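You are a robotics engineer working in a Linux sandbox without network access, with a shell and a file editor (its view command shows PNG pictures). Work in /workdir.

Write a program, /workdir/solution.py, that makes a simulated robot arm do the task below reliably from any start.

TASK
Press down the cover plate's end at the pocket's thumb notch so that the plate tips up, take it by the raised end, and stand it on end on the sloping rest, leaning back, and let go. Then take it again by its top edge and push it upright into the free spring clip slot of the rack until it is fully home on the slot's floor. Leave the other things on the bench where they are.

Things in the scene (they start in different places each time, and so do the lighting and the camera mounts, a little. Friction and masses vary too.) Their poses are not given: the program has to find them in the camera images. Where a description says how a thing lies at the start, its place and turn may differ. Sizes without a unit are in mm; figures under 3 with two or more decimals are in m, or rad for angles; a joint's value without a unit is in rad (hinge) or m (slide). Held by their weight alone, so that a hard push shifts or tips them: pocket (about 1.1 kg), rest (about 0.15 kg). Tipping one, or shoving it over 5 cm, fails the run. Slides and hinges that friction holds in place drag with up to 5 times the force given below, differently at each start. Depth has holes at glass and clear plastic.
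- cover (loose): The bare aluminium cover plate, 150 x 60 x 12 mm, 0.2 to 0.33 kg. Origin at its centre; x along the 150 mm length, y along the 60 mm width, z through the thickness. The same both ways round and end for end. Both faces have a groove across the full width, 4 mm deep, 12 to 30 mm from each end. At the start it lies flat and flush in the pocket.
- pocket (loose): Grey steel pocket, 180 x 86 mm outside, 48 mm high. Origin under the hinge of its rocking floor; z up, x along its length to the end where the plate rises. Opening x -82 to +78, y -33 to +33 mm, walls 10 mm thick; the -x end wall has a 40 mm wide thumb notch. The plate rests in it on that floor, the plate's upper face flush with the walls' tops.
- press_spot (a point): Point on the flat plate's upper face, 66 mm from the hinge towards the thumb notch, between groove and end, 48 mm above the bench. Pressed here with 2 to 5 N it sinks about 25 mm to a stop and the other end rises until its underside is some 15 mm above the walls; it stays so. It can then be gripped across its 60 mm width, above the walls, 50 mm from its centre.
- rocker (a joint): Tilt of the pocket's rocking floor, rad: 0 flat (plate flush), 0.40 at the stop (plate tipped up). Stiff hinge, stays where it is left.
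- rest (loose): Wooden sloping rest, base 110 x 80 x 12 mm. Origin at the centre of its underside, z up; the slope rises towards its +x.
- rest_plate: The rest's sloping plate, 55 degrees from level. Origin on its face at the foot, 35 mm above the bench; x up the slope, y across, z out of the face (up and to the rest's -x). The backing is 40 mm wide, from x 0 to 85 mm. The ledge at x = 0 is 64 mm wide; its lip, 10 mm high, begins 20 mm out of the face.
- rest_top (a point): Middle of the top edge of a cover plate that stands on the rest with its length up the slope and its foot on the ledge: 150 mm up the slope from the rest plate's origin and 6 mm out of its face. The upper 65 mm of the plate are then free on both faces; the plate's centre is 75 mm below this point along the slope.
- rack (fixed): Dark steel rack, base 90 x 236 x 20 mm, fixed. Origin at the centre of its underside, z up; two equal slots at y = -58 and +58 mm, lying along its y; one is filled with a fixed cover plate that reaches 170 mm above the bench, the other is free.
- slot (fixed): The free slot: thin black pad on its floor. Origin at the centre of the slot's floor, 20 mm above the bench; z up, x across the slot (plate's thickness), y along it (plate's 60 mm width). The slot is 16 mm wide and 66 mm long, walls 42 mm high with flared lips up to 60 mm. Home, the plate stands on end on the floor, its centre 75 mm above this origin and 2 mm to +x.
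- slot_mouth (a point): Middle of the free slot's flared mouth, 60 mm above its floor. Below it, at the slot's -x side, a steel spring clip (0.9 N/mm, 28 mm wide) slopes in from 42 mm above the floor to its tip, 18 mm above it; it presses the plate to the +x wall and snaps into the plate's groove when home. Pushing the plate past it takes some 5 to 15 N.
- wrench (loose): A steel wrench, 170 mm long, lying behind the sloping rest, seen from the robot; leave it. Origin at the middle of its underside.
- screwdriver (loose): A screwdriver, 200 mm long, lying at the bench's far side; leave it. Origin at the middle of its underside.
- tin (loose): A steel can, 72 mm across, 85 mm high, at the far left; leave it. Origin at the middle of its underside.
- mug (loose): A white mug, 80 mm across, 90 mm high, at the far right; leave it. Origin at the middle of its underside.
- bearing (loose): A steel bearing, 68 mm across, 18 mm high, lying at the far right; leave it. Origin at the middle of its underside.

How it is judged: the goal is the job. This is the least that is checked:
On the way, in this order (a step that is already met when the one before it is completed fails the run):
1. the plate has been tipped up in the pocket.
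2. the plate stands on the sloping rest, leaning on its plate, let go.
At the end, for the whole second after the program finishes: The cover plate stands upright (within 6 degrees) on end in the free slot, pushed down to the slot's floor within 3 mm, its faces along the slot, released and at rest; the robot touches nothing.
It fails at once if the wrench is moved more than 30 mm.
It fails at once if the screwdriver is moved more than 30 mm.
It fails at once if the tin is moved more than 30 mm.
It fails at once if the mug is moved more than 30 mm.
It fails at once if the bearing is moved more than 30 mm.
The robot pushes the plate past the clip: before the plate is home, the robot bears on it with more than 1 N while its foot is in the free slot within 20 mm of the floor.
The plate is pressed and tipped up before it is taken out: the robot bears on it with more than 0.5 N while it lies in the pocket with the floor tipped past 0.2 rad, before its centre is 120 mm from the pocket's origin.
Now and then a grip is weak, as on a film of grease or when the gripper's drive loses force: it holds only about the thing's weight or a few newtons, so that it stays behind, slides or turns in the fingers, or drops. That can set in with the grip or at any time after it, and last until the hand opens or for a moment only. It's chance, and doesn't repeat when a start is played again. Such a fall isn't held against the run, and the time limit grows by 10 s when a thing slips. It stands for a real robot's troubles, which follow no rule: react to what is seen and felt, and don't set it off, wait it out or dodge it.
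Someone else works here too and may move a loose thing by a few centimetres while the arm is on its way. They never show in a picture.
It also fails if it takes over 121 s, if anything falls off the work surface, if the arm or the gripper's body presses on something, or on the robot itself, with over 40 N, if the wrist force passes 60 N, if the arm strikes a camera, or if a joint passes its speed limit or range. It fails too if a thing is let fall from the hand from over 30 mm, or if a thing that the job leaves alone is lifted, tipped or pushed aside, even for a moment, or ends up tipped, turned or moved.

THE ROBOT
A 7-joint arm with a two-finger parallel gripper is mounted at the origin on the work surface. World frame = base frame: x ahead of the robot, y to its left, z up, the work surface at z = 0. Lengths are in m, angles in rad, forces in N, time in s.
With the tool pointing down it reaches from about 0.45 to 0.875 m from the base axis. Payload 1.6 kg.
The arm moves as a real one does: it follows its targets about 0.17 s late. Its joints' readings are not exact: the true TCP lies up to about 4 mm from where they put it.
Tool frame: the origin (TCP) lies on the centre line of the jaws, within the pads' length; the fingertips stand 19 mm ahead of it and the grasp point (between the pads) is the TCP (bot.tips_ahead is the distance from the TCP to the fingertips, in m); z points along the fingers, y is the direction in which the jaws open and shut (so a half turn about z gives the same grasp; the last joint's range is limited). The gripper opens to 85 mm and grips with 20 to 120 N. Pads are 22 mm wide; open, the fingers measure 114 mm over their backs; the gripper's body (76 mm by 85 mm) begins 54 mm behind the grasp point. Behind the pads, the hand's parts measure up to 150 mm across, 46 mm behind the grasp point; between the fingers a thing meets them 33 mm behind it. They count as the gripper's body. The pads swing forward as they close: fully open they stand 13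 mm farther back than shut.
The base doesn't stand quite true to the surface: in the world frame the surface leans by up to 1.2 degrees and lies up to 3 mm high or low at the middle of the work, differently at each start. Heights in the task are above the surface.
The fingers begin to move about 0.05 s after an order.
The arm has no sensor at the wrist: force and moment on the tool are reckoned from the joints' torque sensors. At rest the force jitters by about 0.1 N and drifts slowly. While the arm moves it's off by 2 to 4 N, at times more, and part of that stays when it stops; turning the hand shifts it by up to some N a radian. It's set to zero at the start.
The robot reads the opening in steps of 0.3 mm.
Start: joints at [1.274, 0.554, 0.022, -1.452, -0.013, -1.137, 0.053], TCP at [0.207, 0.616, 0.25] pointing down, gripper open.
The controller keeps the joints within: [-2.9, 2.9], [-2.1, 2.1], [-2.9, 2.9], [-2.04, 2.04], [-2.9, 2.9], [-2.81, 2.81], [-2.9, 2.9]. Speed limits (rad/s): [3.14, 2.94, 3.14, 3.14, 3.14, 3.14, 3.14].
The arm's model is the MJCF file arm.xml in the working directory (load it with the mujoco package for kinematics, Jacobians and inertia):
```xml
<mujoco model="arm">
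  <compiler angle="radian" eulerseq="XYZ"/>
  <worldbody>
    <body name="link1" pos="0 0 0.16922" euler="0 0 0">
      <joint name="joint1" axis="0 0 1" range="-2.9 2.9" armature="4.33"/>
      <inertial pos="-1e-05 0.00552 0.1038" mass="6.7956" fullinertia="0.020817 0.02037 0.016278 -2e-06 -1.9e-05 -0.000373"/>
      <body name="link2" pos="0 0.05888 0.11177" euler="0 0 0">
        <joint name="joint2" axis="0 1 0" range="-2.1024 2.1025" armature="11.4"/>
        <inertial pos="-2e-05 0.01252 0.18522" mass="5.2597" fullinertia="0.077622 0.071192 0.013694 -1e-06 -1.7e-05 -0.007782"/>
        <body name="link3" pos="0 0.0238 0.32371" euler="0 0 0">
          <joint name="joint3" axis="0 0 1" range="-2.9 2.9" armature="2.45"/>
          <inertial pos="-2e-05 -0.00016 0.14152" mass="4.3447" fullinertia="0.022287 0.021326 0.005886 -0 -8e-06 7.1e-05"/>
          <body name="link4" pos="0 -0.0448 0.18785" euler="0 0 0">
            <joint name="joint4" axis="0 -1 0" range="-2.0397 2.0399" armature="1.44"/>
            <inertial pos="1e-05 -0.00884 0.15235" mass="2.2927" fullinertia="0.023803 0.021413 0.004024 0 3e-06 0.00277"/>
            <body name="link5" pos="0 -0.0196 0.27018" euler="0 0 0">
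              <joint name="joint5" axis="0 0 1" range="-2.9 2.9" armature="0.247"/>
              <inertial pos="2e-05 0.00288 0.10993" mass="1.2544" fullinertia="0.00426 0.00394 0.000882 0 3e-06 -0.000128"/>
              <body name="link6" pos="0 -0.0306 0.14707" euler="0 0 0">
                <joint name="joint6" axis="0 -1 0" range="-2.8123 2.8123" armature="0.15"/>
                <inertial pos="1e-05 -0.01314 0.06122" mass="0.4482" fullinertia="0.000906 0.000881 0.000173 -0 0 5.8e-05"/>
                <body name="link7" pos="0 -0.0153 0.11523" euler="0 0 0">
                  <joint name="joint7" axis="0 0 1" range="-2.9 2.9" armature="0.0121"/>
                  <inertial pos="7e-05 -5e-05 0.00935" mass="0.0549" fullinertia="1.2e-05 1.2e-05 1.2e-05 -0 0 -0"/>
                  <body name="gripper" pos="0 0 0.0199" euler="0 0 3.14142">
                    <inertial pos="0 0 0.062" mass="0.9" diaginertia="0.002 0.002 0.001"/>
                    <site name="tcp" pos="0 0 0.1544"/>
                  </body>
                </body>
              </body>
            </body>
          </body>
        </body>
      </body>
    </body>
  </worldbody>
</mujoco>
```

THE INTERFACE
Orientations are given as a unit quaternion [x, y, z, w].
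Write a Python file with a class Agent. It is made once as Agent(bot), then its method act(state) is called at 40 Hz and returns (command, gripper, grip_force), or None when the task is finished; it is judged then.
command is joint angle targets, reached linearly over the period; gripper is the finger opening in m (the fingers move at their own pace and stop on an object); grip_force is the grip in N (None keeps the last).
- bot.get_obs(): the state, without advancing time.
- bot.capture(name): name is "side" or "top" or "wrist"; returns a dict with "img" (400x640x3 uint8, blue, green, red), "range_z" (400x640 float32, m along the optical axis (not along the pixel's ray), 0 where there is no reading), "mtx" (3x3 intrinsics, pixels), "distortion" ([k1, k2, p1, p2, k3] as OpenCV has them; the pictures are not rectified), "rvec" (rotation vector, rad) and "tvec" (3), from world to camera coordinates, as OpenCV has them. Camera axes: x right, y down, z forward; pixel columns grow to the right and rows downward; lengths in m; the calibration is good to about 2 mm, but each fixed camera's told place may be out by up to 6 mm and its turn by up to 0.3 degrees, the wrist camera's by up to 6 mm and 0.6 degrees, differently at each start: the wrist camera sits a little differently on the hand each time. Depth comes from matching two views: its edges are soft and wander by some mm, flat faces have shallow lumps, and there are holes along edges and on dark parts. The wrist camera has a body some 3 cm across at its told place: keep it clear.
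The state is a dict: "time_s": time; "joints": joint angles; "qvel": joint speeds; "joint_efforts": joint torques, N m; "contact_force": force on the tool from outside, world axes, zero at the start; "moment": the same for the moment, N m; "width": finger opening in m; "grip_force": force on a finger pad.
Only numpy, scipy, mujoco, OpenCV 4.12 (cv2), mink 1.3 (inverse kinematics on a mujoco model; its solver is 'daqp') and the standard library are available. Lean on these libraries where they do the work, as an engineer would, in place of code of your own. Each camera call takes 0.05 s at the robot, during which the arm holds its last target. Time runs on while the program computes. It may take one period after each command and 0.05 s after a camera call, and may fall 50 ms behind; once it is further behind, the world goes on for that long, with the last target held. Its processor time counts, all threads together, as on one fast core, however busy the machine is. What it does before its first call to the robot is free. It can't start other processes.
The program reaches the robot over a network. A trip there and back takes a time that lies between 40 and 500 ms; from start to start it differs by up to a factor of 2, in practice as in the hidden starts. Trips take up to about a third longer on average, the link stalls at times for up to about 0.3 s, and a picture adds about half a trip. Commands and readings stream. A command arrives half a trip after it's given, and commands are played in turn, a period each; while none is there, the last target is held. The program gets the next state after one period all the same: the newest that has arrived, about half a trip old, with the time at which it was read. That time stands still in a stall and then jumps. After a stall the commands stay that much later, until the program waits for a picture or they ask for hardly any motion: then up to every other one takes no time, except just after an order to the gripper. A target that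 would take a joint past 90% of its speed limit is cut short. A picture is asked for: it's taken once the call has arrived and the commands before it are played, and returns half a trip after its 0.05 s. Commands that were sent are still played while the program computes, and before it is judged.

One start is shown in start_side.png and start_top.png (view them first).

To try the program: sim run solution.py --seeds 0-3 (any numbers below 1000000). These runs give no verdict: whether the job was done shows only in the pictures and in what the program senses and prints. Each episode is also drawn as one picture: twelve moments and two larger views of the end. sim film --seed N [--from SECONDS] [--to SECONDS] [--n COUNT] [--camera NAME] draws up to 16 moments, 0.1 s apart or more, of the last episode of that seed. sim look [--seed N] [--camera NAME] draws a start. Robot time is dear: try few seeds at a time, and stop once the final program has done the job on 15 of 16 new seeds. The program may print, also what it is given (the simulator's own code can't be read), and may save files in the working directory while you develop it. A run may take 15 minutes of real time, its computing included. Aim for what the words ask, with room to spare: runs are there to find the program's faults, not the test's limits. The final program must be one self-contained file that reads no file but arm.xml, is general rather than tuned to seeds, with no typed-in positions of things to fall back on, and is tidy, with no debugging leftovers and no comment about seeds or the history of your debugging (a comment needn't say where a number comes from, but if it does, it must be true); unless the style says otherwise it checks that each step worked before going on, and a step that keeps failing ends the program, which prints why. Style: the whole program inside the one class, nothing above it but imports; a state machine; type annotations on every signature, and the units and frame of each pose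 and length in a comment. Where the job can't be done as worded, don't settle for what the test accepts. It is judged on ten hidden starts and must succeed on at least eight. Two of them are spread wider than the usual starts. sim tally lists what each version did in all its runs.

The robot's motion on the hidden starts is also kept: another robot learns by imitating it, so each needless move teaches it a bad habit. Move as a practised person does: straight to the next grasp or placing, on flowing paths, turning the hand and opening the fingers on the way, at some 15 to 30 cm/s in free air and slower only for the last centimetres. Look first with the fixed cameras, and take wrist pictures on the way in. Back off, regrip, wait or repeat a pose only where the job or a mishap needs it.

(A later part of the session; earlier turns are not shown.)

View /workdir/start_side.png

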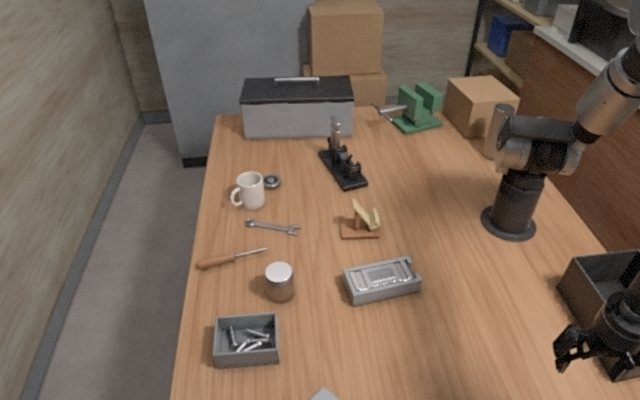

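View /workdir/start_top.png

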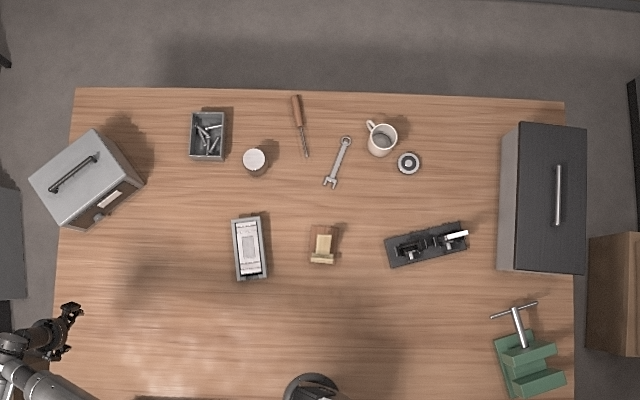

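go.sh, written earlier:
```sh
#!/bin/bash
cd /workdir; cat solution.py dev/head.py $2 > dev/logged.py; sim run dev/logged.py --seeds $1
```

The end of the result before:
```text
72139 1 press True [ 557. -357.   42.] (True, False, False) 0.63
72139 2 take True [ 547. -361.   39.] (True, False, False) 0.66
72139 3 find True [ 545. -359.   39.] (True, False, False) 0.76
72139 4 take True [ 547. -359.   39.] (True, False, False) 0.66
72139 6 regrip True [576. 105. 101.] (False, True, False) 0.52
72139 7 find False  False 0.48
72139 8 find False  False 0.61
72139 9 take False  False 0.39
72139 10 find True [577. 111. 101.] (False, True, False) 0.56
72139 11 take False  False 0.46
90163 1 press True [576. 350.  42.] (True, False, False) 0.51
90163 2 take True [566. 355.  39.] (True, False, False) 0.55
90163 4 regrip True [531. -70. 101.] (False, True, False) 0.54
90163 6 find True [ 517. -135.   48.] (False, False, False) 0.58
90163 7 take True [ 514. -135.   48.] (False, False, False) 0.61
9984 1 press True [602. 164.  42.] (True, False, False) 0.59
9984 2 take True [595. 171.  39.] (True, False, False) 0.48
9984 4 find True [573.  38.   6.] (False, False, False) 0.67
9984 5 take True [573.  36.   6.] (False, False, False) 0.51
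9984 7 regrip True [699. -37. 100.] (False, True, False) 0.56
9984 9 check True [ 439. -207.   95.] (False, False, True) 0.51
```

```bash
cd /workdir && wc -l solution.py && sed -n 1,420p solution.py
```

```bash
cd /workdir && sed -n 420,820p solution.py
```

```bash
cd /workdir && sed -n '820,$p' solution.py; cat dev/go.sh dev/head.py dev/fault.py dev/f1.py; sim tally
```

```text
1213 solution.py
from collections import Counter
from itertools import product
from typing import Any, Callable, Generator, Optional, Sequence

import cv2
import mink
import mujoco
import numpy as np
from numpy.typing import ArrayLike, NDArray
from scipy.sparse.csgraph import connected_components
from scipy.spatial import ConvexHull, KDTree
from scipy.spatial.transform import Rotation, Slerp


class Agent:
    """Tips the cover plate out of its pocket, stands it on the rest and clips it into the rack.

    A state machine: every state is a generator that yields once per control period and returns
    the next state's name.

        survey -> press -> take -> stand -> regrip -> insert -> push -> check -> done
        (any state that loses the plate) -> find -> the state that suits where the plate lies

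    Units: m, rad, N, s; only the shape tables are in mm. A pose is a 4x4 matrix, in the bench
    frame unless said otherwise. Frames:
        world   the robot's base
        bench   the world frame, leaned and raised so that z = 0 is the bench as last seen
        tool    origin at the TCP, z along the fingers, y along the jaws, the camera towards +x
        plate   origin at its centre, x towards the end that is held or uppermost, z out of a face
        pocket, rest, rack   as in the task's description
    """

    PERIOD = 0.025                      # s
    FREE, NEAR, SLOW = 0.27, 0.12, 0.04  # m/s: in free air, near things, the last centimetres
    TURN = 1.7                          # rad/s, of the hand
    JOINT_SPEED = 2.3                   # rad/s, the most that is asked of a joint
    OPEN, AJAR = 0.085, 0.042           # m, jaw openings for the width grip and the edge grip
    FIRM, LIGHT = 80.0, 40.0            # N: width grip; edge grip, which lets the plate give in the slot
    TRIES = 5                           # entries into one state before giving up

    LENGTH, WIDTH, THICK = 0.150, 0.060, 0.012  # m, the plate
    PAD_HALF = 0.011                    # m, half a pad's width (tool x)
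    BRACKET = 0.0465                    # m, open fingers' brackets behind the TCP, 55 mm to each side
    WALL_TOP = 0.048                    # m, the pocket's height
    HINGE = 0.032                       # m, height of the rocker's hinge (pocket z)
    TIPPED = 0.40                       # rad, the rocker at its stop
    PRESS_X = -0.066                    # m, press spot (pocket x)
    SLACK = 0.007                       # m, how far the tipped plate can slide towards the notch
    PRESS_Z = 0.023                     # m, height of the fingertips with the rocker at its stop
    SLOPE = np.radians(55)              # rad, the rest's backing from level
    REST_FOOT = (-0.030, 0.0, 0.035)    # m, foot of the backing's face (rest frame)
    SLOT_Y, SLOT_FLOOR = 0.058, 0.020   # m, slot centres and floor (rack frame)
    HOME_X = 0.002                      # m, the plate's centre when home (rack x)
    EDGE_DEPTH = 0.021                  # m, TCP below the plate's top edge in the edge grip

    LEAST_SEEN = {"pocket": 0.002, "rest": 0.0015, "rack": 0.005}   # m2 of support for a sighting
    SPACING = 0.005                     # m, between the surface samples that are checked in a picture
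    CELL = 0.003                        # m, cell of the height maps
    MAP_CORNER = np.array([0.15, -0.80])  # m, bench x and y of cell (0, 0)
    MAP_SHAPE = (320, 534)              # cells along bench x and y

    def __init__(self, bot: Any) -> None:
        self.bot = bot
        model = mujoco.MjModel.from_xml_path("arm.xml")
        self.arm = mink.Configuration(model)        # follows the commands
        self.scratch = mink.Configuration(model)    # for planning
        self.tcp_task = mink.FrameTask("tcp", "site", 1.0, 0.3, lm_damping=0.05)
        self.elbow_task = mink.PostureTask(model, [0, 0, 0.01, 0, 0, 0, 0])
        self.elbow_task.set_target(np.zeros(7))
        self.limits = [mink.ConfigurationLimit(model, min_distance_from_limits=0.012)]
        self.joint_max = model.jnt_range[:, 1].copy()   # rad, the ranges are symmetric
        self.rng = np.random.default_rng(0)

        self.shapes = self._build_shapes()
        self.skins = {name: self._skin(faces, 0.002)[0] for name, faces in self.shapes.items()}
        self.samples = {name: self._skin(faces, self.SPACING) for name, faces in self.shapes.items()}
        self.templates = {name: self._template(name) for name in ("full", "rest", "rack")}
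        self.optics: dict[str, tuple] = {}          # per camera: its pixels' rays and rectifying maps

        self.bench = np.eye(4)                      # bench frame in the world frame
        self.mount = np.eye(4)                      # wrist camera in the tool frame, as told
        self.mount_shift = np.zeros(3)              # m, tool frame: true less told camera place
        self.leans: list[NDArray] = []              # equations for its turn, from the bench's seen lean
        self.poses: dict[str, NDArray] = {}         # pocket, rest and rack
        self.clutter = np.zeros(self.MAP_SHAPE, np.float32)  # m, heights of all other things
        self.free_side = 1.0                        # sign of the free slot's rack y
        self.plate = np.eye(4)                      # the plate, while it is not held
        self.held = np.eye(4)                       # the plate in the tool frame, while it is
        self.held_width = 0.0                       # m, jaw opening on the held plate
        self.carrying = False
        self.lost_at = np.zeros(3)                  # m, where the plate was last seen or held
        self.press_z = self.PRESS_Z                 # m, lowered if a press falls short
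        self.view: dict[str, Any] = {}              # the newest picture
        self.obs: dict[str, Any] = {}
        self.idle_force = np.zeros(3)               # N, world frame: the reading at the last picture
        self.opening = self.OPEN                    # m, as ordered
        self.squeeze = self.FIRM                    # N, as ordered
        self.trouble = "nothing"
        self.machine = self._run()

    def act(self, state: dict[str, Any]) -> Optional[tuple[NDArray, float, float]]:
        self.obs = state
        try:
            next(self.machine)
        except StopIteration:
            return None
        return self.arm.q, self.opening, self.squeeze

    # ------------------------------------------------------------------ state machine

    def _run(self) -> Generator[None, None, None]:
        states = {"survey": self._survey, "press": self._press, "take": self._take,
                  "stand": self._stand, "regrip": self._regrip, "insert": self._insert,
                  "push": self._push, "check": self._check, "find": self._find}
        self.arm.update(self.obs["joints"])
        entries: Counter = Counter()
        state = "survey"
        while state != "done":
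            entries[state] += 1
            if entries[state] > self.TRIES:
                print(f"Giving up: '{state}' keeps failing. Last trouble: {self.trouble}.")
                return
            state = yield from states[state]()
        print("The plate is home in the slot.")

    def _setback(self, trouble: str, state: str) -> str:
        """Reports what went wrong and names the state that deals with it."""
        self.trouble = trouble
        print(f"{self.obs['time_s']:.1f} s: {trouble}; going to '{state}'")
        return state

    def _survey(self) -> Generator[None, None, str]:
        """Finds the fixtures from above and calibrates the wrist camera on the finger pads."""
        self._calibrate_wrist()
        self._look("top")
        for name, shape in (("pocket", "full"), ("rest", "rest"), ("rack", "rack")):
            if not self._detect(name, shape):
                yield
                return self._setback(f"the {name} is not to be seen", "survey")
        rack_points = self._into(self.poses["rack"], self.view["points"])
        tall = rack_points[self._within(rack_points, (-0.03, -0.1, 0.11), (0.03, 0.1, 0.19))]
        if len(tall) == 0:
            return self._setback("the rack's fixed plate is not to be seen", "survey")
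        self.free_side = -float(np.sign(np.median(tall[:, 1])))
        self.plate = self._plate_in_pocket(0.0)
        self.lost_at = self.plate[:3, 3]
        self._map_clutter()
        return "press"

    def _press(self) -> Generator[None, None, str]:
        """Presses the plate's end down with the shut fingertips; `take` checks that it tipped."""
        self.opening = 0.0
        if not (yield from self._move(self._transit(self._press_pose(self._press_tilt(), self.WALL_TOP + 0.07)))):
            return self._setback("the hand met something on the way to the pocket", "find")
        yield from self._look_wrist()
        if not self._relocate("pocket"):
            return self._setback("the pocket is not where it was", "find")
        tilt = self._press_tilt()
        stages = ((self.WALL_TOP + 0.025, self.NEAR), (self.WALL_TOP + 0.006, self.NEAR), (self.press_z, self.SLOW))
        yield from self._move([(self._press_pose(tilt, z), speed) for z, speed in stages], force=33.0)
        yield from self._wait(0.05)
        self.plate = self._plate_in_pocket(self.TIPPED, self.SLACK)
        return "take"

    def _take(self) -> Generator[None, None, str]:
        """Comes up to the plate, looks at it from close by and grips it, across its width if it can."""
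        in_pocket = self._is_in_pocket(self.plate)
        plan = self._plan_first_grip()
        if plan is None:
            return self._setback("there is no room to grip the plate", "find")
        grasp, _, opening = plan
        rise = self._rise(self.WALL_TOP + 0.040)
        if not (yield from self._move(rise + self._transit(self._backed(grasp, 0.058), rise), opening=opening)):
            return self._setback("the hand met something on the way to the plate", "find")
        yield from self._look_wrist()
        for name in ["pocket"] if in_pocket else self.poses:
            self._relocate(name)
        guesses = self._pocket_guesses() if in_pocket else self._around(self.plate, 0.02, 0.004, 0.1, 3)
        if not self._refine_plate(guesses):
            return self._setback("the plate is not where it was expected", "find")
        if self._needs_pressing():
            self.press_z = max(self.press_z - 0.0015, self.PRESS_Z - 0.003)
            return self._setback("the plate has not tipped up fully", "press")
        plan = self._plan_first_grip()
        if plan is None:
            return self._setback("there is no room to grip the plate", "find")
        grasp, size, self.opening = plan
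        detour = self._transit(self._backed(grasp, 0.058)) if np.abs(grasp - self._tool())[:3, :3].max() > 0.3 else []
        route = [(self._backed(grasp, 0.040), self.NEAR), (self._backed(grasp, 0.008), self.NEAR), (grasp, self.SLOW)]
        if not (yield from self._move(detour + route, force=18.0)):
            return self._setback("the hand met something on the way to the plate", "find")
        if not (yield from self._grip(size, self.FIRM)):
            return self._setback("the fingers have no hold on the plate", "find")
        return "stand"

    def _stand(self) -> Generator[None, None, str]:
        """Carries the plate to the rest, sets its foot on the ledge, leans it back and lets go."""
        side = np.sign(self._into(self.poses["rest"], self._tool()[:3, 3])[1])
        hovers = [self._rest_lookout(side * aside) for aside in (0.03, 0.12)]
        if not (yield from self._carry(self._lift(0.012, 0.012, 0.14), hovers, "rest")):
            return self._setback(self.trouble, "find" if self._lost() else "stand")

        # A plate that has swung down in the fingers comes in steeply and is then leaned back.
        lean = float(np.clip(self._pitch(self._tool() @ self.held) - self.SLOPE, 0.02, 0.37))
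        if self.held_width != self.WIDTH:   # pinched, it has first to be turned the right way
            lean = 0.02
            yield from self._move(self._transit(self._shifted(self._holding(self._plate_on_rest()), (0, 0, 0.09))))
            if self._lost():
                return self._setback("the plate slipped out of the fingers", "find")
        route = [(self._holding(self._plate_on_rest(0.050, 0.012, lean)), self.FREE),
                 (self._holding(self._plate_on_rest(0.017, 0.003, lean)), self.NEAR),
                 (self._holding(self._plate_on_rest(0.0035, 0.0015, lean)), self.SLOW),
                 (self._holding(self._plate_on_rest(0.002, 0.001)), self.NEAR)]
        yield from self._move(route, force=15.0)
        if self._lost():
            return self._setback("the plate slipped out of the fingers", "find")
        if np.linalg.norm((self._tool() - route[-1][0])[:3, 3]) > 0.010:
            return self._setback("the plate met something above the ledge", "stand")
        yield from self._release(self.OPEN if self.held_width == self.WIDTH else self.AJAR)
        self.plate = self._plate_on_rest()
        return "regrip"

    def _regrip(self) -> Generator[None, None, str]:
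        """Checks that the plate stands on the rest and takes it by its top edge."""
        grasp = self._plan_edge_grip()
        if grasp is None:
            return self._setback("the plate's top edge is out of reach", "find")
        start = self._tool()
        hover = self._shifted(grasp, self.plate[:3, :3] @ (0.058, 0, 0.015))
        near = np.linalg.norm((start - grasp)[:3, 3]) < 0.05
        if near and self.held_width == self.WIDTH:      # the open jaws have room to turn around the plate
            route = [(self._shifted(self._backed(start, 0.01), self.plate[:3, 0] * 0.015), self.NEAR),
                     (hover, self.FREE)]
        else:
            route = [(self._backed(start, 0.06), self.NEAR)] if near else []
            route += self._transit(hover, route)
        if not (yield from self._move(route)):
            return self._setback("the hand met something on the way to the top edge", "find")
        self.opening = self.AJAR
        yield from self._look_wrist()
        self._relocate("rest")
        if not (self._refine_plate([self.plate, self._plate_on_rest()]) and self._is_on_rest()):
            return self._setback("the plate is not seen standing on the rest", "find")
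        if not (yield from self._take_edge()):
            return self._setback("the fingers have no hold on the top edge", "find")
        return "insert"

    def _insert(self) -> Generator[None, None, str]:
        """Carries the plate to the rack and measures both from beside the free slot."""
        over = self._holding(self._plate_in_slot(0.09))
        hovers = sorted((self._shifted(over, self.poses["rack"][:3, 0] * x) for x in (-0.04, 0.04)), key=self._effort)
        if not (yield from self._carry(self._lift(0.020, 0.003, 0.21), hovers, "rack")):
            return self._setback(self.trouble, "find" if self._lost() else "insert")
        return "push"

    def _push(self) -> Generator[None, None, str]:
        """Lowers the held plate into the slot, pushes it past the clip and lets go."""
        # Foot's height above the floor (m), plate's rack x (m), speed: the clip brings it to the wall.
        stages = [(0.078, 0.0, self.NEAR), (0.052, 0.0, self.NEAR), (0.036, 0.0, self.SLOW),
                  (0.003, 0.0015, self.SLOW), (-0.0005, 0.0015, self.SLOW / 2)]
        foot = self._foot_height(self._tool() @ self.held)
        if foot < 0.04:
            stages = [stage for stage in stages if stage[0] < foot]
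        yield from self._move([(self._holding(self._plate_in_slot(z, x)), speed) for z, x, speed in stages],
                              force=32.0)
        if self._lost():
            return self._setback("the plate slipped out of the fingers", "find")
        if self._foot_height(self._tool() @ self.held) > 0.026:
            return self._setback("the plate jammed in the slot's mouth", "insert")
        yield from self._release(self.AJAR)
        self.plate = self._plate_in_slot(0.0)
        return "check"

    def _check(self) -> Generator[None, None, str]:
        """Looks from above whether the plate is home; if it is not, takes it again."""
        grasp = self._plan_edge_grip()
        if grasp is not None and np.linalg.norm((self._tool() - grasp)[:3, 3]) > 0.05:
            yield from self._move(self._transit(self._shifted(grasp, (0, 0, 0.075))), opening=self.AJAR)
        else:
            yield from self._move([(self._shifted(self._tool(), (0, 0, 0.075)), self.FREE)])
        yield from self._look_wrist()
        self._relocate("rack")
        if not (self._refine_plate(self._slot_guesses()) and self._is_in_slot()):
            return self._setback("the plate is not seen in the slot", "find")
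        if self._foot_height(self.plate) < 0.0018 and self._pitch(self.plate) > np.radians(85.5):
            return "done"
        if not (yield from self._take_edge()):
            return self._setback("the fingers have no hold on the top edge", "find")
        return self._setback("the plate is not fully home", "push")

    def _find(self) -> Generator[None, None, str]:
        """Draws the hand clear, looks for the plate and goes on from where it lies."""
        yield from self._release(max(self.opening, self.held_width + 0.025))
        tool = self._tool()
        if tool[2, 3] < 0.22:
            back = [(self._backed(tool, 0.045), self.NEAR)]
            yield from self._move(back + self._rise(0.24, back))
        yield from self._wait(0.2)
        if not any(self._seek_plate(camera) for camera in ("wrist", "top", "side")):
            # The arm may hide it: look straight down on where it was lost, then on the fixtures.
            for place in [self.lost_at] + [self.poses[name][:3, 3] for name in ("rest", "pocket", "rack")]:
                bearing, reach = np.arctan2(place[1], place[0]), np.clip(np.hypot(*place[:2]) - 0.06, 0.45, 0.7)
                lookout = self._pose(yaw=bearing) @ self._pose((reach, 0, 0.30), roll=np.pi)
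                yield from self._move(self._transit(lookout), opening=self.OPEN)
                if self._seek_plate("wrist"):
                    break
            else:
                return self._setback("the plate is not to be seen", "find")
        if self._is_in_slot():
            return "check"
        if self._is_on_rest():
            return "regrip"
        return "press" if self._needs_pressing() else "take"

    # ------------------------------------------------------------------ gripping

    def _grip(self, size: float, force: float) -> Generator[None, None, bool]:
        """Shuts the fingers with `force` (N); true if they stop at the plate's `size` (m) and squeeze."""
        yield from self._wait(0.1)
        self.opening, self.squeeze = 0.0, force
        for _ in range(round(1.8 / self.PERIOD)):
            yield
            if self.obs["grip_force"] > 0.4 * force or self.obs["width"] < 0.7 * size:
                break
        self.held_width = size
        self.held = self._centred(np.linalg.inv(self._tool()) @ self.plate)
        self.carrying = 0.7 * size < self.obs["width"] < size + 0.004 and self.obs["grip_force"] > 0.4 * force
        return self.carrying

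    def _take_edge(self) -> Generator[None, None, bool]:
        """Slides the fingers down over the top edge of the plate, just seen, and grips it."""
        grasp = self._plan_edge_grip()
        if grasp is None:
            return False
        route = [(self._shifted(grasp, self.plate[:3, 0] * 0.042), self.NEAR),
                 (self._shifted(grasp, self.plate[:3, 0] * 0.006), self.NEAR), (grasp, self.SLOW)]
        if not (yield from self._move(route, force=15.0)):
            return False
        return (yield from self._grip(self.THICK, self.LIGHT))

    def _carry(self, lift: list[tuple[NDArray, float]], hovers: Sequence[NDArray],
               name: str) -> Generator[None, None, bool]:
        """Lifts the held plate, brings it near a fixture and measures both; false sets `trouble`.

        Further hover poses are only gone to if something is hidden from the first."""
        for hover in hovers:
            arrived = yield from self._move(lift + self._transit(hover, lift))
            lift = []
            if arrived:
                yield from self._look_wrist()
            if self._lost() or not arrived:
                self.trouble = "the plate met something" if self.carrying else "the plate slipped out of the fingers"
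                return False
            if self._refine_held() and self._relocate(name):
                return True
        self.trouble = f"the held plate or the {name} is not to be seen"
        return False

    def _release(self, opening: float) -> Generator[None, None, None]:
        """Opens the fingers to the given opening (m) and waits until they are seen to part."""
        yield from self._wait(0.15)
        parted = min(self.obs["width"] + 0.005, opening - 0.003)
        self.opening, self.carrying = opening, False
        for _ in range(round(2.0 / self.PERIOD)):
            yield
            if self.obs["width"] > parted:
                break

    def _lost(self) -> bool:
        """Whether the fingers have shut past the plate they were carrying."""
        if self.carrying:
            self.carrying = self.obs["width"] > 0.7 * self.held_width
            self.lost_at = self._tool(self.obs["joints"])[:3, 3]
        return not self.carrying

    def _centred(self, plate: NDArray) -> NDArray:
        """A plate pose (tool frame) as the jaws leave it: square to the pads and between them."""
        axis = plate[:3, int(np.argmax(np.abs(plate[1, :3])))]
        turn = Rotation.align_vectors([0, np.sign(axis[1]), 0], axis)[0].as_matrix()
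        centred = np.eye(4)
        centred[:3, :3] = turn @ plate[:3, :3]
        centred[:3, 3] = turn @ plate[:3, 3] * (1, 0, 1)
        return centred

    def _holding(self, plate: NDArray) -> NDArray:
        """The tool pose that puts the held plate at the given pose."""
        return plate @ np.linalg.inv(self.held)

    def _tips(self, opening: float) -> float:
        """Tool z (m) of the fingertips at a jaw opening (m): the pads swing back as they open."""
        return self.bot.tips_ahead - 0.013 * (opening / self.OPEN) ** 2.7

    # ------------------------------------------------------------------ where things go

    def _press_pose(self, tilt: float, height: float) -> NDArray:
        """Tool pose with the shut fingertips `height` (m) above the bench at the press spot.

        With a tilt (rad) the hand leans over the plate, and the tips' low corner goes in the groove."""
        sin = np.sin(tilt)
        tips = self._pose((self.PRESS_X - 0.015 * sin, 0, height + 0.006 * sin), pitch=tilt)
        return self.poses["pocket"] @ tips @ self._pose((0, 0, self.bot.tips_ahead), roll=np.pi)

    def _press_tilt(self) -> float:
        """The least lean (rad) of the hand with which the press spot is within easy reach."""
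        for tilt in np.radians([0, 8, 16, 24]):
            if self._strain(self._press_pose(tilt, self.PRESS_Z)) == 0:
                break
        return float(tilt)

    def _plate_in_pocket(self, tilt: float, slide: float = 0.0) -> NDArray:
        """The plate on the rocker, tipped by `tilt` (rad) and slid `slide` (m) towards the notch."""
        above_hinge = self.WALL_TOP - self.THICK / 2 - self.HINGE
        return (self.poses["pocket"] @ self._pose((0, 0, self.HINGE), pitch=-tilt)
                @ self._pose((-slide, 0, above_hinge)))

    def _pocket_guesses(self) -> list[NDArray]:
        return [self._plate_in_pocket(self.TIPPED, self.SLACK), self._plate_in_pocket(self.TIPPED),
                self._plate_in_pocket(self.TIPPED * 2 / 3), self._plate_in_pocket(self.TIPPED / 3),
                self._plate_in_pocket(0.0)]
```

```text

    def _slot_guesses(self) -> list[NDArray]:
        return [self._plate_in_slot(height) for height in (0.0, 0.010, 0.020, 0.030)]

    def _plate_on_rest(self, up: float = 0.0, out: float = 0.0, lean: float = 0.0) -> NDArray:
        """The plate on the rest, drawn `up` (m) along its length, `out` (m) of the backing's face
        and standing steeper by `lean` (rad), about its foot's front edge."""
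        return (self.poses["rest"] @ self._pose(self.REST_FOOT, pitch=-self.SLOPE)
                @ self._pose((0, 0, out + self.THICK), pitch=-lean)
                @ self._pose((up + self.LENGTH / 2, 0, -self.THICK / 2)))

    def _rest_lookout(self, aside: float) -> NDArray:
        """A tool pose above the rest, `aside` (m) along its y, that sees it past the held plate."""
        options = []
        for tilt in np.radians([0, 10, 20, 30]):    # the hand points at the ledge, from farther behind it
            aim = self.poses["rest"] @ self._pose((-0.03, aside, 0.04), pitch=tilt, roll=np.pi)
            options.append(aim @ self._pose((0, 0, -0.2 / np.cos(tilt))))
            if self._strain(options[-1]) == 0:
                break
        return options[-1]

    def _plate_in_slot(self, height: float, x: float = HOME_X) -> NDArray:
        """The plate upright in the free slot at rack `x` (m), its foot `height` (m) above the floor."""
        centre = (x, self.free_side * self.SLOT_Y, self.SLOT_FLOOR + self.LENGTH / 2 + height)
        return self.poses["rack"] @ self._pose(centre, pitch=-np.pi / 2)

    def _foot_height(self, plate: NDArray) -> float:
        """Height (m) of the plate's foot above the slot's floor."""
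        return float(plate[2, 3] - plate[2, 0] * self.LENGTH / 2 - self.SLOT_FLOOR)

    def _is_in_pocket(self, plate: NDArray) -> bool:
        local = np.linalg.inv(self.poses["pocket"]) @ plate
        return bool(np.all(np.abs(local[:3, 3]) < (0.018, 0.007, 0.047)) and abs(local[1, 1]) > 0.99)

    def _needs_pressing(self) -> bool:
        """Whether the plate lies in the pocket with its far end too low to be gripped."""
        along = self._into(self.poses["pocket"], self.plate[:3, 3] + self.plate[:3, 0])
        return self._is_in_pocket(self.plate) and self._pitch(self.plate) * np.sign(along[0]) < self.TIPPED - 0.06

    def _is_on_rest(self) -> bool:
        error = np.linalg.inv(self._plate_on_rest()) @ self.plate
        return bool(np.all(np.abs(error[:3, 3]) < (0.008, 0.018, 0.010)) and error[0, 0] > 0.98)

    def _is_in_slot(self) -> bool:
        foot = self._into(self._plate_in_slot(0.0), self.plate[:3, 3] - self.plate[:3, 0] * self.LENGTH / 2)
        return bool(np.all(np.abs(foot[1:]) < 0.008) and self._foot_height(self.plate) < 0.04
                    and self._pitch(self.plate) > np.radians(70))

    def _width_grip(self, along: float, angle: float, reach: float) -> NDArray:
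        """Tool pose in the plate frame, jaws across the width, `along` (m) from the centre.

        The fingers point `angle` (rad) off the plate's length, into its +z face, and their tips
        end `reach` (m) past its mid-plane."""
        return (self._pose((along, 0, 0), pitch=np.pi / 2 - angle, roll=np.pi)
                @ self._pose((0, 0, reach - self._tips(self.WIDTH))))

    def _pinch(self, lean: float, side: float, off: float = 0.0) -> NDArray:
        """Tool pose in the plate frame, jaws on both faces at the +x end, `off` (m) along its y.

        The fingers point `lean` (rad) off the plate's length; the camera is towards `side` (+1, -1) of y."""
        grip = self._pose((self.LENGTH / 2 - self.EDGE_DEPTH, off, 0), yaw=lean)
        grip[:3, :3] = grip[:3, :3] @ np.array([[0, 0, -1], [side, 0, 0], [0, -side, 0]])
        return grip

    def _width_options(self, relief: NDArray, opening: float) -> list[tuple[float, NDArray, NDArray]]:
        """Cost, plate pose and grip (plate frame) of the width grips with room at a jaw `opening` (m)."""
        hand = np.vstack([self._hand_points(self.WIDTH), self._hand_points(opening)])
        reaches = np.arange(0.014, -0.008, -0.001)
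        options = []
        for end, along, angle in product((0.0, np.pi), (0.058, 0.035), np.radians(np.arange(5, 86, 10))):
            plate = self.plate @ self._pose(yaw=end)
            tool = plate @ self._width_grip(along, angle, 0.0)
            clear = self._headroom(relief, tool, hand + np.outer(reaches, (0, 0, 1))[:, None]) > 0.0035
            reach = reaches[clear.argmax()]
            # m, how far the pads' leading corner gets past the plate's near face
            bite = self.THICK / 2 + reach * np.sin(angle) + self.PAD_HALF * np.cos(angle)
            if clear.any() and bite > 0.007:
                cost = abs(angle - np.radians(52)) - 100 * min(bite, 0.018) + 5 * along
                options.append((cost, plate, self._width_grip(along, angle, reach)))
        return options

    def _pinch_options(self, relief: NDArray, opening: float) -> list[tuple[float, NDArray, NDArray]]:
        """The same for pinches at a corner, which suit a plate that has come to lie on an edge.

        A pinch may come in askew to the faces: the closing jaws then right the plate."""
        hand = self._hand_points(opening)
        plates = [self.plate @ self._pose(yaw=end, roll=face) for end, face in product((0.0, np.pi), repeat=2)]
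        skews = [(abs(skew), self._pose(roll=skew)) for skew in np.radians([0, -16, 16, -32, 32])]
        options = []
        for side, lean in product((-1, 1), np.radians(np.arange(-90, 91, 15))):
            grip = self._pinch(lean, side, 0.011 * np.sign(lean))
            if self._headroom(relief, self._plate_on_rest() @ grip, hand) > 0.004:
                options += [(0.5 * abs(lean) + 2 * skew + (plate @ grip)[2, 2], plate, grip @ askew)
                            for plate, (skew, askew) in product(plates, skews)
                            if self._headroom(relief, plate @ grip @ askew, hand) > 0.004]
        return options

    def _plan_first_grip(self) -> Optional[tuple[NDArray, float, float]]:
        """The best grip that is within reach both here and at the rest, or None.

        Returns the tool pose, the plate's size between the jaws (m) and their opening on the way (m)."""
        relief, heading = self._relief(0.003), self._tool()[:3, 0]
        for source, size, opening in ((self._width_options, self.WIDTH, self.OPEN),
                                      (self._width_options, self.WIDTH, self.WIDTH + 0.010),
                                      (self._pinch_options, self.THICK, self.AJAR)):
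            options = [(cost + 0.3 * np.arccos(np.clip((plate @ grip)[:3, 0] @ heading, -1, 1)), plate, grip)
                       for cost, plate, grip in source(relief, opening) if (plate @ grip)[2, 2] < -0.45]
            best, least = None, np.inf
            for cost, plate, grip in sorted(options, key=self._first):
                if cost >= least:
                    break
                placing = self._plate_on_rest() @ np.linalg.inv(self._centred(np.linalg.inv(grip)))
                cost += self._strain(plate @ grip) + self._strain(placing)
                if cost < least:
                    best, least = (plate, grip), cost
            if best is not None:
                self.plate = best[0]
                return best[0] @ best[1], size, opening
        return None

    def _plan_edge_grip(self) -> Optional[NDArray]:
        """A grip on both faces at the top edge that is within reach both here and at the slot.

        The camera goes on the fixed plate's side, and the hand leans only if the reach needs it."""
        best, least = None, np.inf
        for lean, side in product(np.radians([0, 10, -10, 20, -20]), (-self.free_side, self.free_side)):
            grip = self._pinch(lean, side)
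            edge_hidden = abs((grip @ self.mount)[1, 3]) < self.WIDTH / 2 + 0.02
            cost = abs(lean) + 0.1 * (side == self.free_side) + 0.15 * edge_hidden
            if cost >= least:
                continue
            hover = self._shifted(self.plate @ grip, self.plate[:3, 0] * 0.058)
            cost += self._strain(hover) + self._strain(self._plate_in_slot(0.0) @ grip)
            if cost < least:
                best, least = self.plate @ grip, cost
        return best

    def _effort(self, tool: NDArray) -> float:
        """A cost for going to a tool pose: its strain plus its distance (m)."""
        return self._strain(tool) + float(np.linalg.norm((tool - self._tool())[:3, 3]))

    # ------------------------------------------------------------------ motion

    def _tool(self, joints: Optional[NDArray] = None) -> NDArray:
        """The tool pose at the given joint angles, or as last commanded."""
        self.scratch.update(self.arm.q if joints is None else joints)
        return np.linalg.inv(self.bench) @ self.scratch.get_transform_frame_to_world("tcp", "site").as_matrix()

    def _solve(self, arm: mink.Configuration, tool: NDArray, rounds: int) -> None:
        """Moves a configuration towards a tool pose."""
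        self.tcp_task.set_target(mink.SE3.from_matrix(self.bench @ tool))
        for _ in range(rounds):
            step = mink.solve_ik(arm, [self.tcp_task, self.elbow_task], 1.0, "daqp", 1e-5, limits=self.limits)
            arm.integrate_inplace(step, 1.0)
            if np.abs(step).max() < 1e-3:
                break

    def _joints_for(self, tool: NDArray) -> NDArray:
        """Joint angles for a tool pose, with the elbow up."""
        bearing = np.arctan2(tool[1, 3], tool[0, 3])
        twist = bearing - np.arctan2(-tool[0, 1], tool[1, 1]) + np.pi
        twist = np.clip((twist + np.pi) % (2 * np.pi) - np.pi, -2.8, 2.8)
        self.scratch.update(np.array([bearing, 0.7, 0.0, -1.5, 0.0, -0.95, twist]))
        self._solve(self.scratch, tool, 12)
        return self.scratch.q

    def _strain(self, tool: NDArray) -> float:
        """0 for a tool pose in easy reach, more near a limit or singularity, infinite out of reach."""
        joints = self._joints_for(tool)
        error = np.linalg.inv(tool) @ self._tool(joints)
        if np.linalg.norm(error[:3, 3]) > 0.001 or np.abs(error[:3, :3] - np.eye(3)).max() > 0.01:
            return np.inf
        excess = [*(np.abs(joints) - self.joint_max + 0.07), joints[3] + 0.4, joints[5] + 0.3]
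        return 10 * float(np.clip(excess, 0, None).sum())

    def _rise(self, height: float, after: Sequence[tuple[NDArray, float]] = ()) -> list[tuple[NDArray, float]]:
        """A route straight up until the TCP is `height` (m) above the bench; empty if it already is."""
        tool = after[-1][0] if after else self._tool()
        return [(self._shifted(tool, (0, 0, height - tool[2, 3])), self.FREE)] if tool[2, 3] < height else []

    def _lift(self, along: float, up: float, height: float) -> list[tuple[NDArray, float]]:
        """A route that frees the held plate's foot by drawing it `along` its length and `up` (m),
        and then rises until the TCP is `height` (m) above the bench."""
        tool = self._tool()
        if tool[2, 3] >= height:
            return []
        draw = [(self._shifted(tool, (tool @ self.held)[:3, 0] * along + (0, 0, up)), self.NEAR)]
        return draw + self._rise(height, draw)

    def _transit(self, goal: NDArray, after: Sequence[tuple[NDArray, float]] = ()) -> list[tuple[NDArray, float]]:
        """A route through free air to a tool pose, arched just enough to clear what is on the bench.

        It starts at the end of the route `after`, or where the hand is."""
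        first = self._joints_for(after[-1][0]) if after else self.arm.q
        last = self._joints_for(goal)
        shares = np.linspace(0, 1, 25)
        tools = [self._tool(first + share * (last - first)) for share in shares]
        body = self._hand_points(self.OPEN)
        relief = self._relief(0.018)
        if self.carrying:
            body = np.vstack([body, self._out_of(self.held, self.skins["plate"][::25])])
        else:
            plate = self._height_map(self._out_of(self.plate, self.skins["plate"]))
            relief = np.maximum(relief, self._grown(plate, 0.012))
        lifts = np.array([0.018 - self._headroom(relief, tool, body) for tool in tools])
        if self.carrying:  # leave room for the plate to swing down in the fingers
            hanging = np.array([self._height_at(relief, tool[:3, 3]) + 0.14 - tool[2, 3] for tool in tools])
            lifts = np.maximum(lifts, hanging)
        lifts = np.clip(lifts, 0, None)
        lifts[[0, -1]] = 0
        corners = np.sort(ConvexHull(np.vstack([np.c_[shares, lifts], (0.5, -1)])).vertices)[:-1]
        lifts = np.interp(shares, shares[corners], lifts[corners])
        route = [(self._shifted(tool, (0, 0, lift)), self.FREE) for tool, lift in zip(tools, lifts)]
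        return route[1:-1] + [(goal, self.FREE)]

    def _move(self, route: Sequence[tuple[NDArray, float]], force: Optional[float] = None,
              opening: Optional[float] = None) -> Generator[None, None, bool]:
        """Flows through (tool pose, speed in m/s) waypoints, ordering a jaw `opening` (m) at the first.

        Returns false after stopping short if the plate is lost, or after backing up to where the hand
        met something; `force` (N) is what counts as that on a move that is meant to end near contact."""
        tools = np.array([self._tool()] + [tool for tool, _ in route])
        turns = Rotation.from_matrix(tools[:, :3, :3])
        speeds = np.array([speed for _, speed in route])
        spans = np.maximum(np.linalg.norm(np.diff(tools[:, :3, 3], axis=0), axis=1) / speeds,
                           (turns[:-1].inv() * turns[1:]).magnitude() / self.TURN)
        knots = np.r_[0, np.cumsum(spans + 1e-4)]
        window = np.hanning(20)[1:-1]
        ticks = np.arange(1 - len(window), knots[-1] / self.PERIOD + len(window))
        times = np.clip(ticks * self.PERIOD, 0, knots[-1])
        quats = Slerp(knots, turns)(times).as_quat()
        quats[1:] *= np.cumprod(np.sign(np.sum(quats[1:] * quats[:-1], axis=1)))[:, None]
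        track = np.c_[np.array([np.interp(times, knots, axis) for axis in tools[:, :3, 3].T]).T, quats, times]
        track = np.array([np.convolve(column, window / window.sum(), "valid") for column in track.T]).T
        # Readings come late: on leaving a contact they still show it for a while.
        deaf, force = (0.0, force) if force is not None else (1.0, 28.0)     # s, N
        step = np.zeros(7)
        for tick, (sample, turn) in enumerate(zip(track[1:], Rotation.from_quat(track[1:, 3:7]).as_matrix())):
            if tick * self.PERIOD >= deaf and np.linalg.norm(self.obs["contact_force"] - self.idle_force) > force:
                gone = np.linalg.norm((self._tool() - self._tool(self.obs["joints"]))[:3, 3])
                count = max(4, round(gone / self.FREE / self.PERIOD))
                yield from self._halt(np.tile((self.obs["joints"] - self.arm.q) / count, (count, 1)))
                return False
            if self.carrying and self._lost():
                yield from self._halt(np.outer(np.linspace(1, 0, 8), step))
                return False
            if opening is not None and sample[7] >= knots[1] - 1e-6:
                self.opening = opening
            tool, before = np.eye(4), self.arm.q
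            tool[:3, :3], tool[:3, 3] = turn, sample[:3]
            self._solve(self.arm, tool, 2)
            parts = int(np.abs(self.arm.q - before).max() / (self.JOINT_SPEED * self.PERIOD)) + 1
            step = (self.arm.q - before) / parts
            for part in range(1, parts + 1):
                self.arm.update(before + part * step)
                yield
        return True

    def _halt(self, steps: NDArray) -> Generator[None, None, None]:
        """Ends a move with the given joint steps (rad), one per period, and lets the arm settle."""
        for step in steps:
            self.arm.update(self.arm.q + step)
            yield
        yield from self._wait(0.2)

    def _wait(self, seconds: float) -> Generator[None, None, None]:
        for _ in range(round(seconds / self.PERIOD)):
            yield

    # ------------------------------------------------------------------ clearance

    def _hand_points(self, opening: float) -> NDArray:
        """Points (m, tool frame) on the outline of fingers, body, camera and wrist at a jaw opening (m)."""
        half, tips = opening / 2, self._tips(opening)
        pads = product((-self.PAD_HALF, 0, self.PAD_HALF), (half + 0.002, half + 0.008), (tips, tips - 0.02))
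        backs = product((-0.007, 0.007), (half + 0.015,), (tips - 0.008, tips - 0.03))
        links = product((-0.02, 0.02), (0.045, 0.06, 0.075), (-0.046,))
        body = product(np.linspace(-0.038, 0.038, 5), (0, 0.021, 0.043), (-0.054, -0.09, -0.13))
        camera = product((0.055, 0.085), (0, 0.03), (-0.105, -0.14))
        wrist = product(np.linspace(-0.06, 0.06, 5), (0, 0.03, 0.06), np.arange(-0.18, -0.35, -0.025))
        points = np.array([*pads, *backs, *links, *body, *camera, *wrist])
        return np.vstack([points, points * (1, -1, 1)])

    def _cells(self, points: NDArray) -> tuple[NDArray, NDArray]:
        """Height map indices of points (m, bench frame)."""
        index = np.rint((points[..., :2] - self.MAP_CORNER) / self.CELL).astype(int)
        return index[..., 0].clip(0, self.MAP_SHAPE[0] - 1), index[..., 1].clip(0, self.MAP_SHAPE[1] - 1)

    def _height_map(self, points: NDArray) -> NDArray:
        """Height (m) of the highest point in each cell; -1 where there is none."""
        heights = np.full(self.MAP_SHAPE, -1.0, np.float32)
        np.maximum.at(heights.ravel(), np.ravel_multi_index(self._cells(points), self.MAP_SHAPE),
                      points[:, 2].astype(np.float32))
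        return heights

    def _height_at(self, heights: NDArray, points: NDArray) -> NDArray:
        return heights[self._cells(points)]

    def _grown(self, heights: NDArray, margin: float) -> NDArray:
        """A height map with everything widened by `margin` (m)."""
        size = 2 * round(margin / self.CELL) + 1
        return cv2.dilate(heights, cv2.getStructuringElement(cv2.MORPH_ELLIPSE, (size, size)))

    def _fixture_map(self) -> NDArray:
        """Height map of pocket, rest and rack with its fixed plate, from their shapes."""
        parts = [self._out_of(pose, self.skins[name]) for name, pose in self.poses.items()]
        return self._height_map(np.vstack(parts + [self._out_of(self._fixed_plate(), self.skins["plate"])]))

    def _fixed_plate(self) -> NDArray:
        return self._shifted(self._plate_in_slot(0.0), self.poses["rack"][:3, 1] * -2 * self.free_side * self.SLOT_Y)

    def _map_clutter(self) -> None:
        """Keeps the heights of everything in the top view but the fixtures and the arm."""
        points = self.view["points"]
        heights = cv2.medianBlur(self._height_map(points[points[:, 2] < 0.22]), 3)
        plate = self._height_map(self._out_of(self.plate, self.skins["plate"]))
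        fixtures = self._grown(np.maximum(self._fixture_map(), plate), 0.021) > 0
        self.clutter = np.where(fixtures | (heights < 0.009), 0, heights).astype(np.float32)

    def _relief(self, margin: float) -> NDArray:
        """Height map of all obstacles, widened by `margin` (m)."""
        return self._grown(np.maximum(self._grown(self.clutter, 0.006), self._fixture_map()), margin)

    def _headroom(self, relief: NDArray, tool: NDArray, body: NDArray) -> NDArray:
        """Least height (m) above a height map of each set of points given in the tool frame."""
        points = self._out_of(tool, body)
        return np.min(points[..., 2] - self._height_at(relief, points), axis=-1)

    # ------------------------------------------------------------------ pictures

    def _capture(self, camera: str) -> tuple[NDArray, NDArray, NDArray, NDArray]:
        """A picture's rectified depth (m) and its lens matrix, the camera's told pose (world frame)
        and the points (m, camera frame) that lie away from jumps in depth."""
        shot = self.bot.capture(camera)
        depth = shot["range_z"] if camera == "wrist" else cv2.medianBlur(shot["range_z"], 3)
        lens = shot["mtx"].astype(np.float32)
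        if camera not in self.optics:
            pixels = np.indices(depth.shape, np.float32)[::-1].reshape(2, -1).T
            flat = cv2.undistortPoints(np.ascontiguousarray(pixels[:, None]), lens, shot["distortion"])
            maps = cv2.initUndistortRectifyMap(lens, shot["distortion"], None, lens, depth.shape[::-1], cv2.CV_32FC1)
            self.optics[camera] = np.c_[flat[:, 0], np.ones(len(flat), np.float32)], maps
        rays, maps = self.optics[camera]
        box = np.ones((3, 3), np.uint8)
        jump = cv2.dilate(depth, box) - cv2.erode(np.where(depth > 0, depth, np.float32(9)), box)
        sound = np.flatnonzero((depth > 0) & (jump < np.minimum(0.06 * depth, 0.04)))
        rectified = cv2.remap(depth, *maps, cv2.INTER_NEAREST)
        rectified[[0, -1]] = rectified[:, [0, -1]] = 0      # what falls outside the picture reads as unseen
        to_camera = np.eye(4)
        to_camera[:3, :3], to_camera[:3, 3] = cv2.Rodrigues(shot["rvec"])[0], shot["tvec"]
        return rectified, lens, np.linalg.inv(to_camera), rays[sound] * depth.ravel()[sound, None]

    def _calibrate_wrist(self) -> None:
        """Corrects the wrist camera's told place by where it sees the open pads; the arm is at rest."""
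        _, _, camera, points = self._capture("wrist")
        self.mount = np.linalg.inv(self.bench @ self._tool(self.bot.get_obs()["joints"])) @ camera
        points = self._out_of(self.mount, points[points[:, 2] < 0.17])
        near = points[self._within(points, (-0.02, -0.058, -0.040), (0.02, 0.058, 0.015))]
        shift = -self._fit(self.shapes["pads"], np.eye(4), near, self.mount[:3, 3], (0, 1, 2), 0.008, 0.0015)[:3, 3]
        # The pads say little about z. The flat of each finger's bracket, which faces the camera, says more.
        points = np.abs(points + shift * (1, 1, 0))
        flat = points[self._within(points, (0, 0.053, self.BRACKET - 0.009), (0.005, 0.058, self.BRACKET + 0.009))]
        if len(flat) > 50:
            shift[2] = np.median(flat[:, 2]) - self.BRACKET
        self.mount_shift = shift

    def _look_wrist(self) -> Generator[None, None, None]:
        yield from self._wait(0.05)
        self._look("wrist")

    def _look(self, name: str) -> None:
        """Takes a picture, levels the bench frame on it and keeps it as the view."""
        depth, lens, camera, points = self._capture(name)
        self.obs = self.bot.get_obs()
        self.idle_force = np.array(self.obs["contact_force"])
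        tool = self.bench @ self._tool()
        if name == "wrist":
            tool = camera @ np.linalg.inv(self.mount)
            camera = self._shifted(camera, tool[:3, :3] @ self.mount_shift)
            self._level(self._out_of(camera, points[::23]))
            camera = tool @ self._mount_turn(tool) @ np.linalg.inv(tool) @ camera
        self._level(self._out_of(camera, points[::23]))
        to_bench = np.linalg.inv(self.bench)
        camera, tool = to_bench @ camera, to_bench @ tool
        points = self._out_of(camera, points)
        self.view = {"depth": depth, "lens": lens, "camera": camera, "tool": tool,
                     "noise": 0.0025 if name == "wrist" else 0.006,     # m, of a point on a face
                     "points": points, "raised": points[points[:, 2] > 0.006]}
        local = self._into(tool, self.view["raised"])
        hand = self._within(local, (-0.045, -0.09, -0.2), (0.045, 0.09, self._tips(self.obs["width"]) + 0.008))
        between = (np.abs(local[:, 1]) < self.obs["width"] / 2 - 0.001) & (local[:, 2] > -0.034)
        beside = (np.abs(local[:, 0]) > self.PAD_HALF + 0.002) & (local[:, 2] > -0.024)
        self.view["raised"] = self.view["raised"][~hand | between | beside]

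    def _mount_turn(self, tool: NDArray) -> NDArray:
        """The turn about the TCP (tool frame) that corrects the wrist camera's told attitude.

        The bench's true lean is the same in all pictures, while the camera's error turns with the
        hand; `tool` (world frame) is where the hand was for the picture just levelled on."""
        self.leans.append(np.c_[np.eye(2), np.cross(tool[:3, :3].T, (0, 0, 1)).T[:2], self.bench[:2, 2]])
        rows = np.vstack(self.leans + [np.c_[np.diag([0, 0, 0.15, 0.15, 0.25]), np.zeros(5)]])
        error = np.linalg.lstsq(rows[:, :5], rows[:, 5], rcond=None)[0][2:]
```

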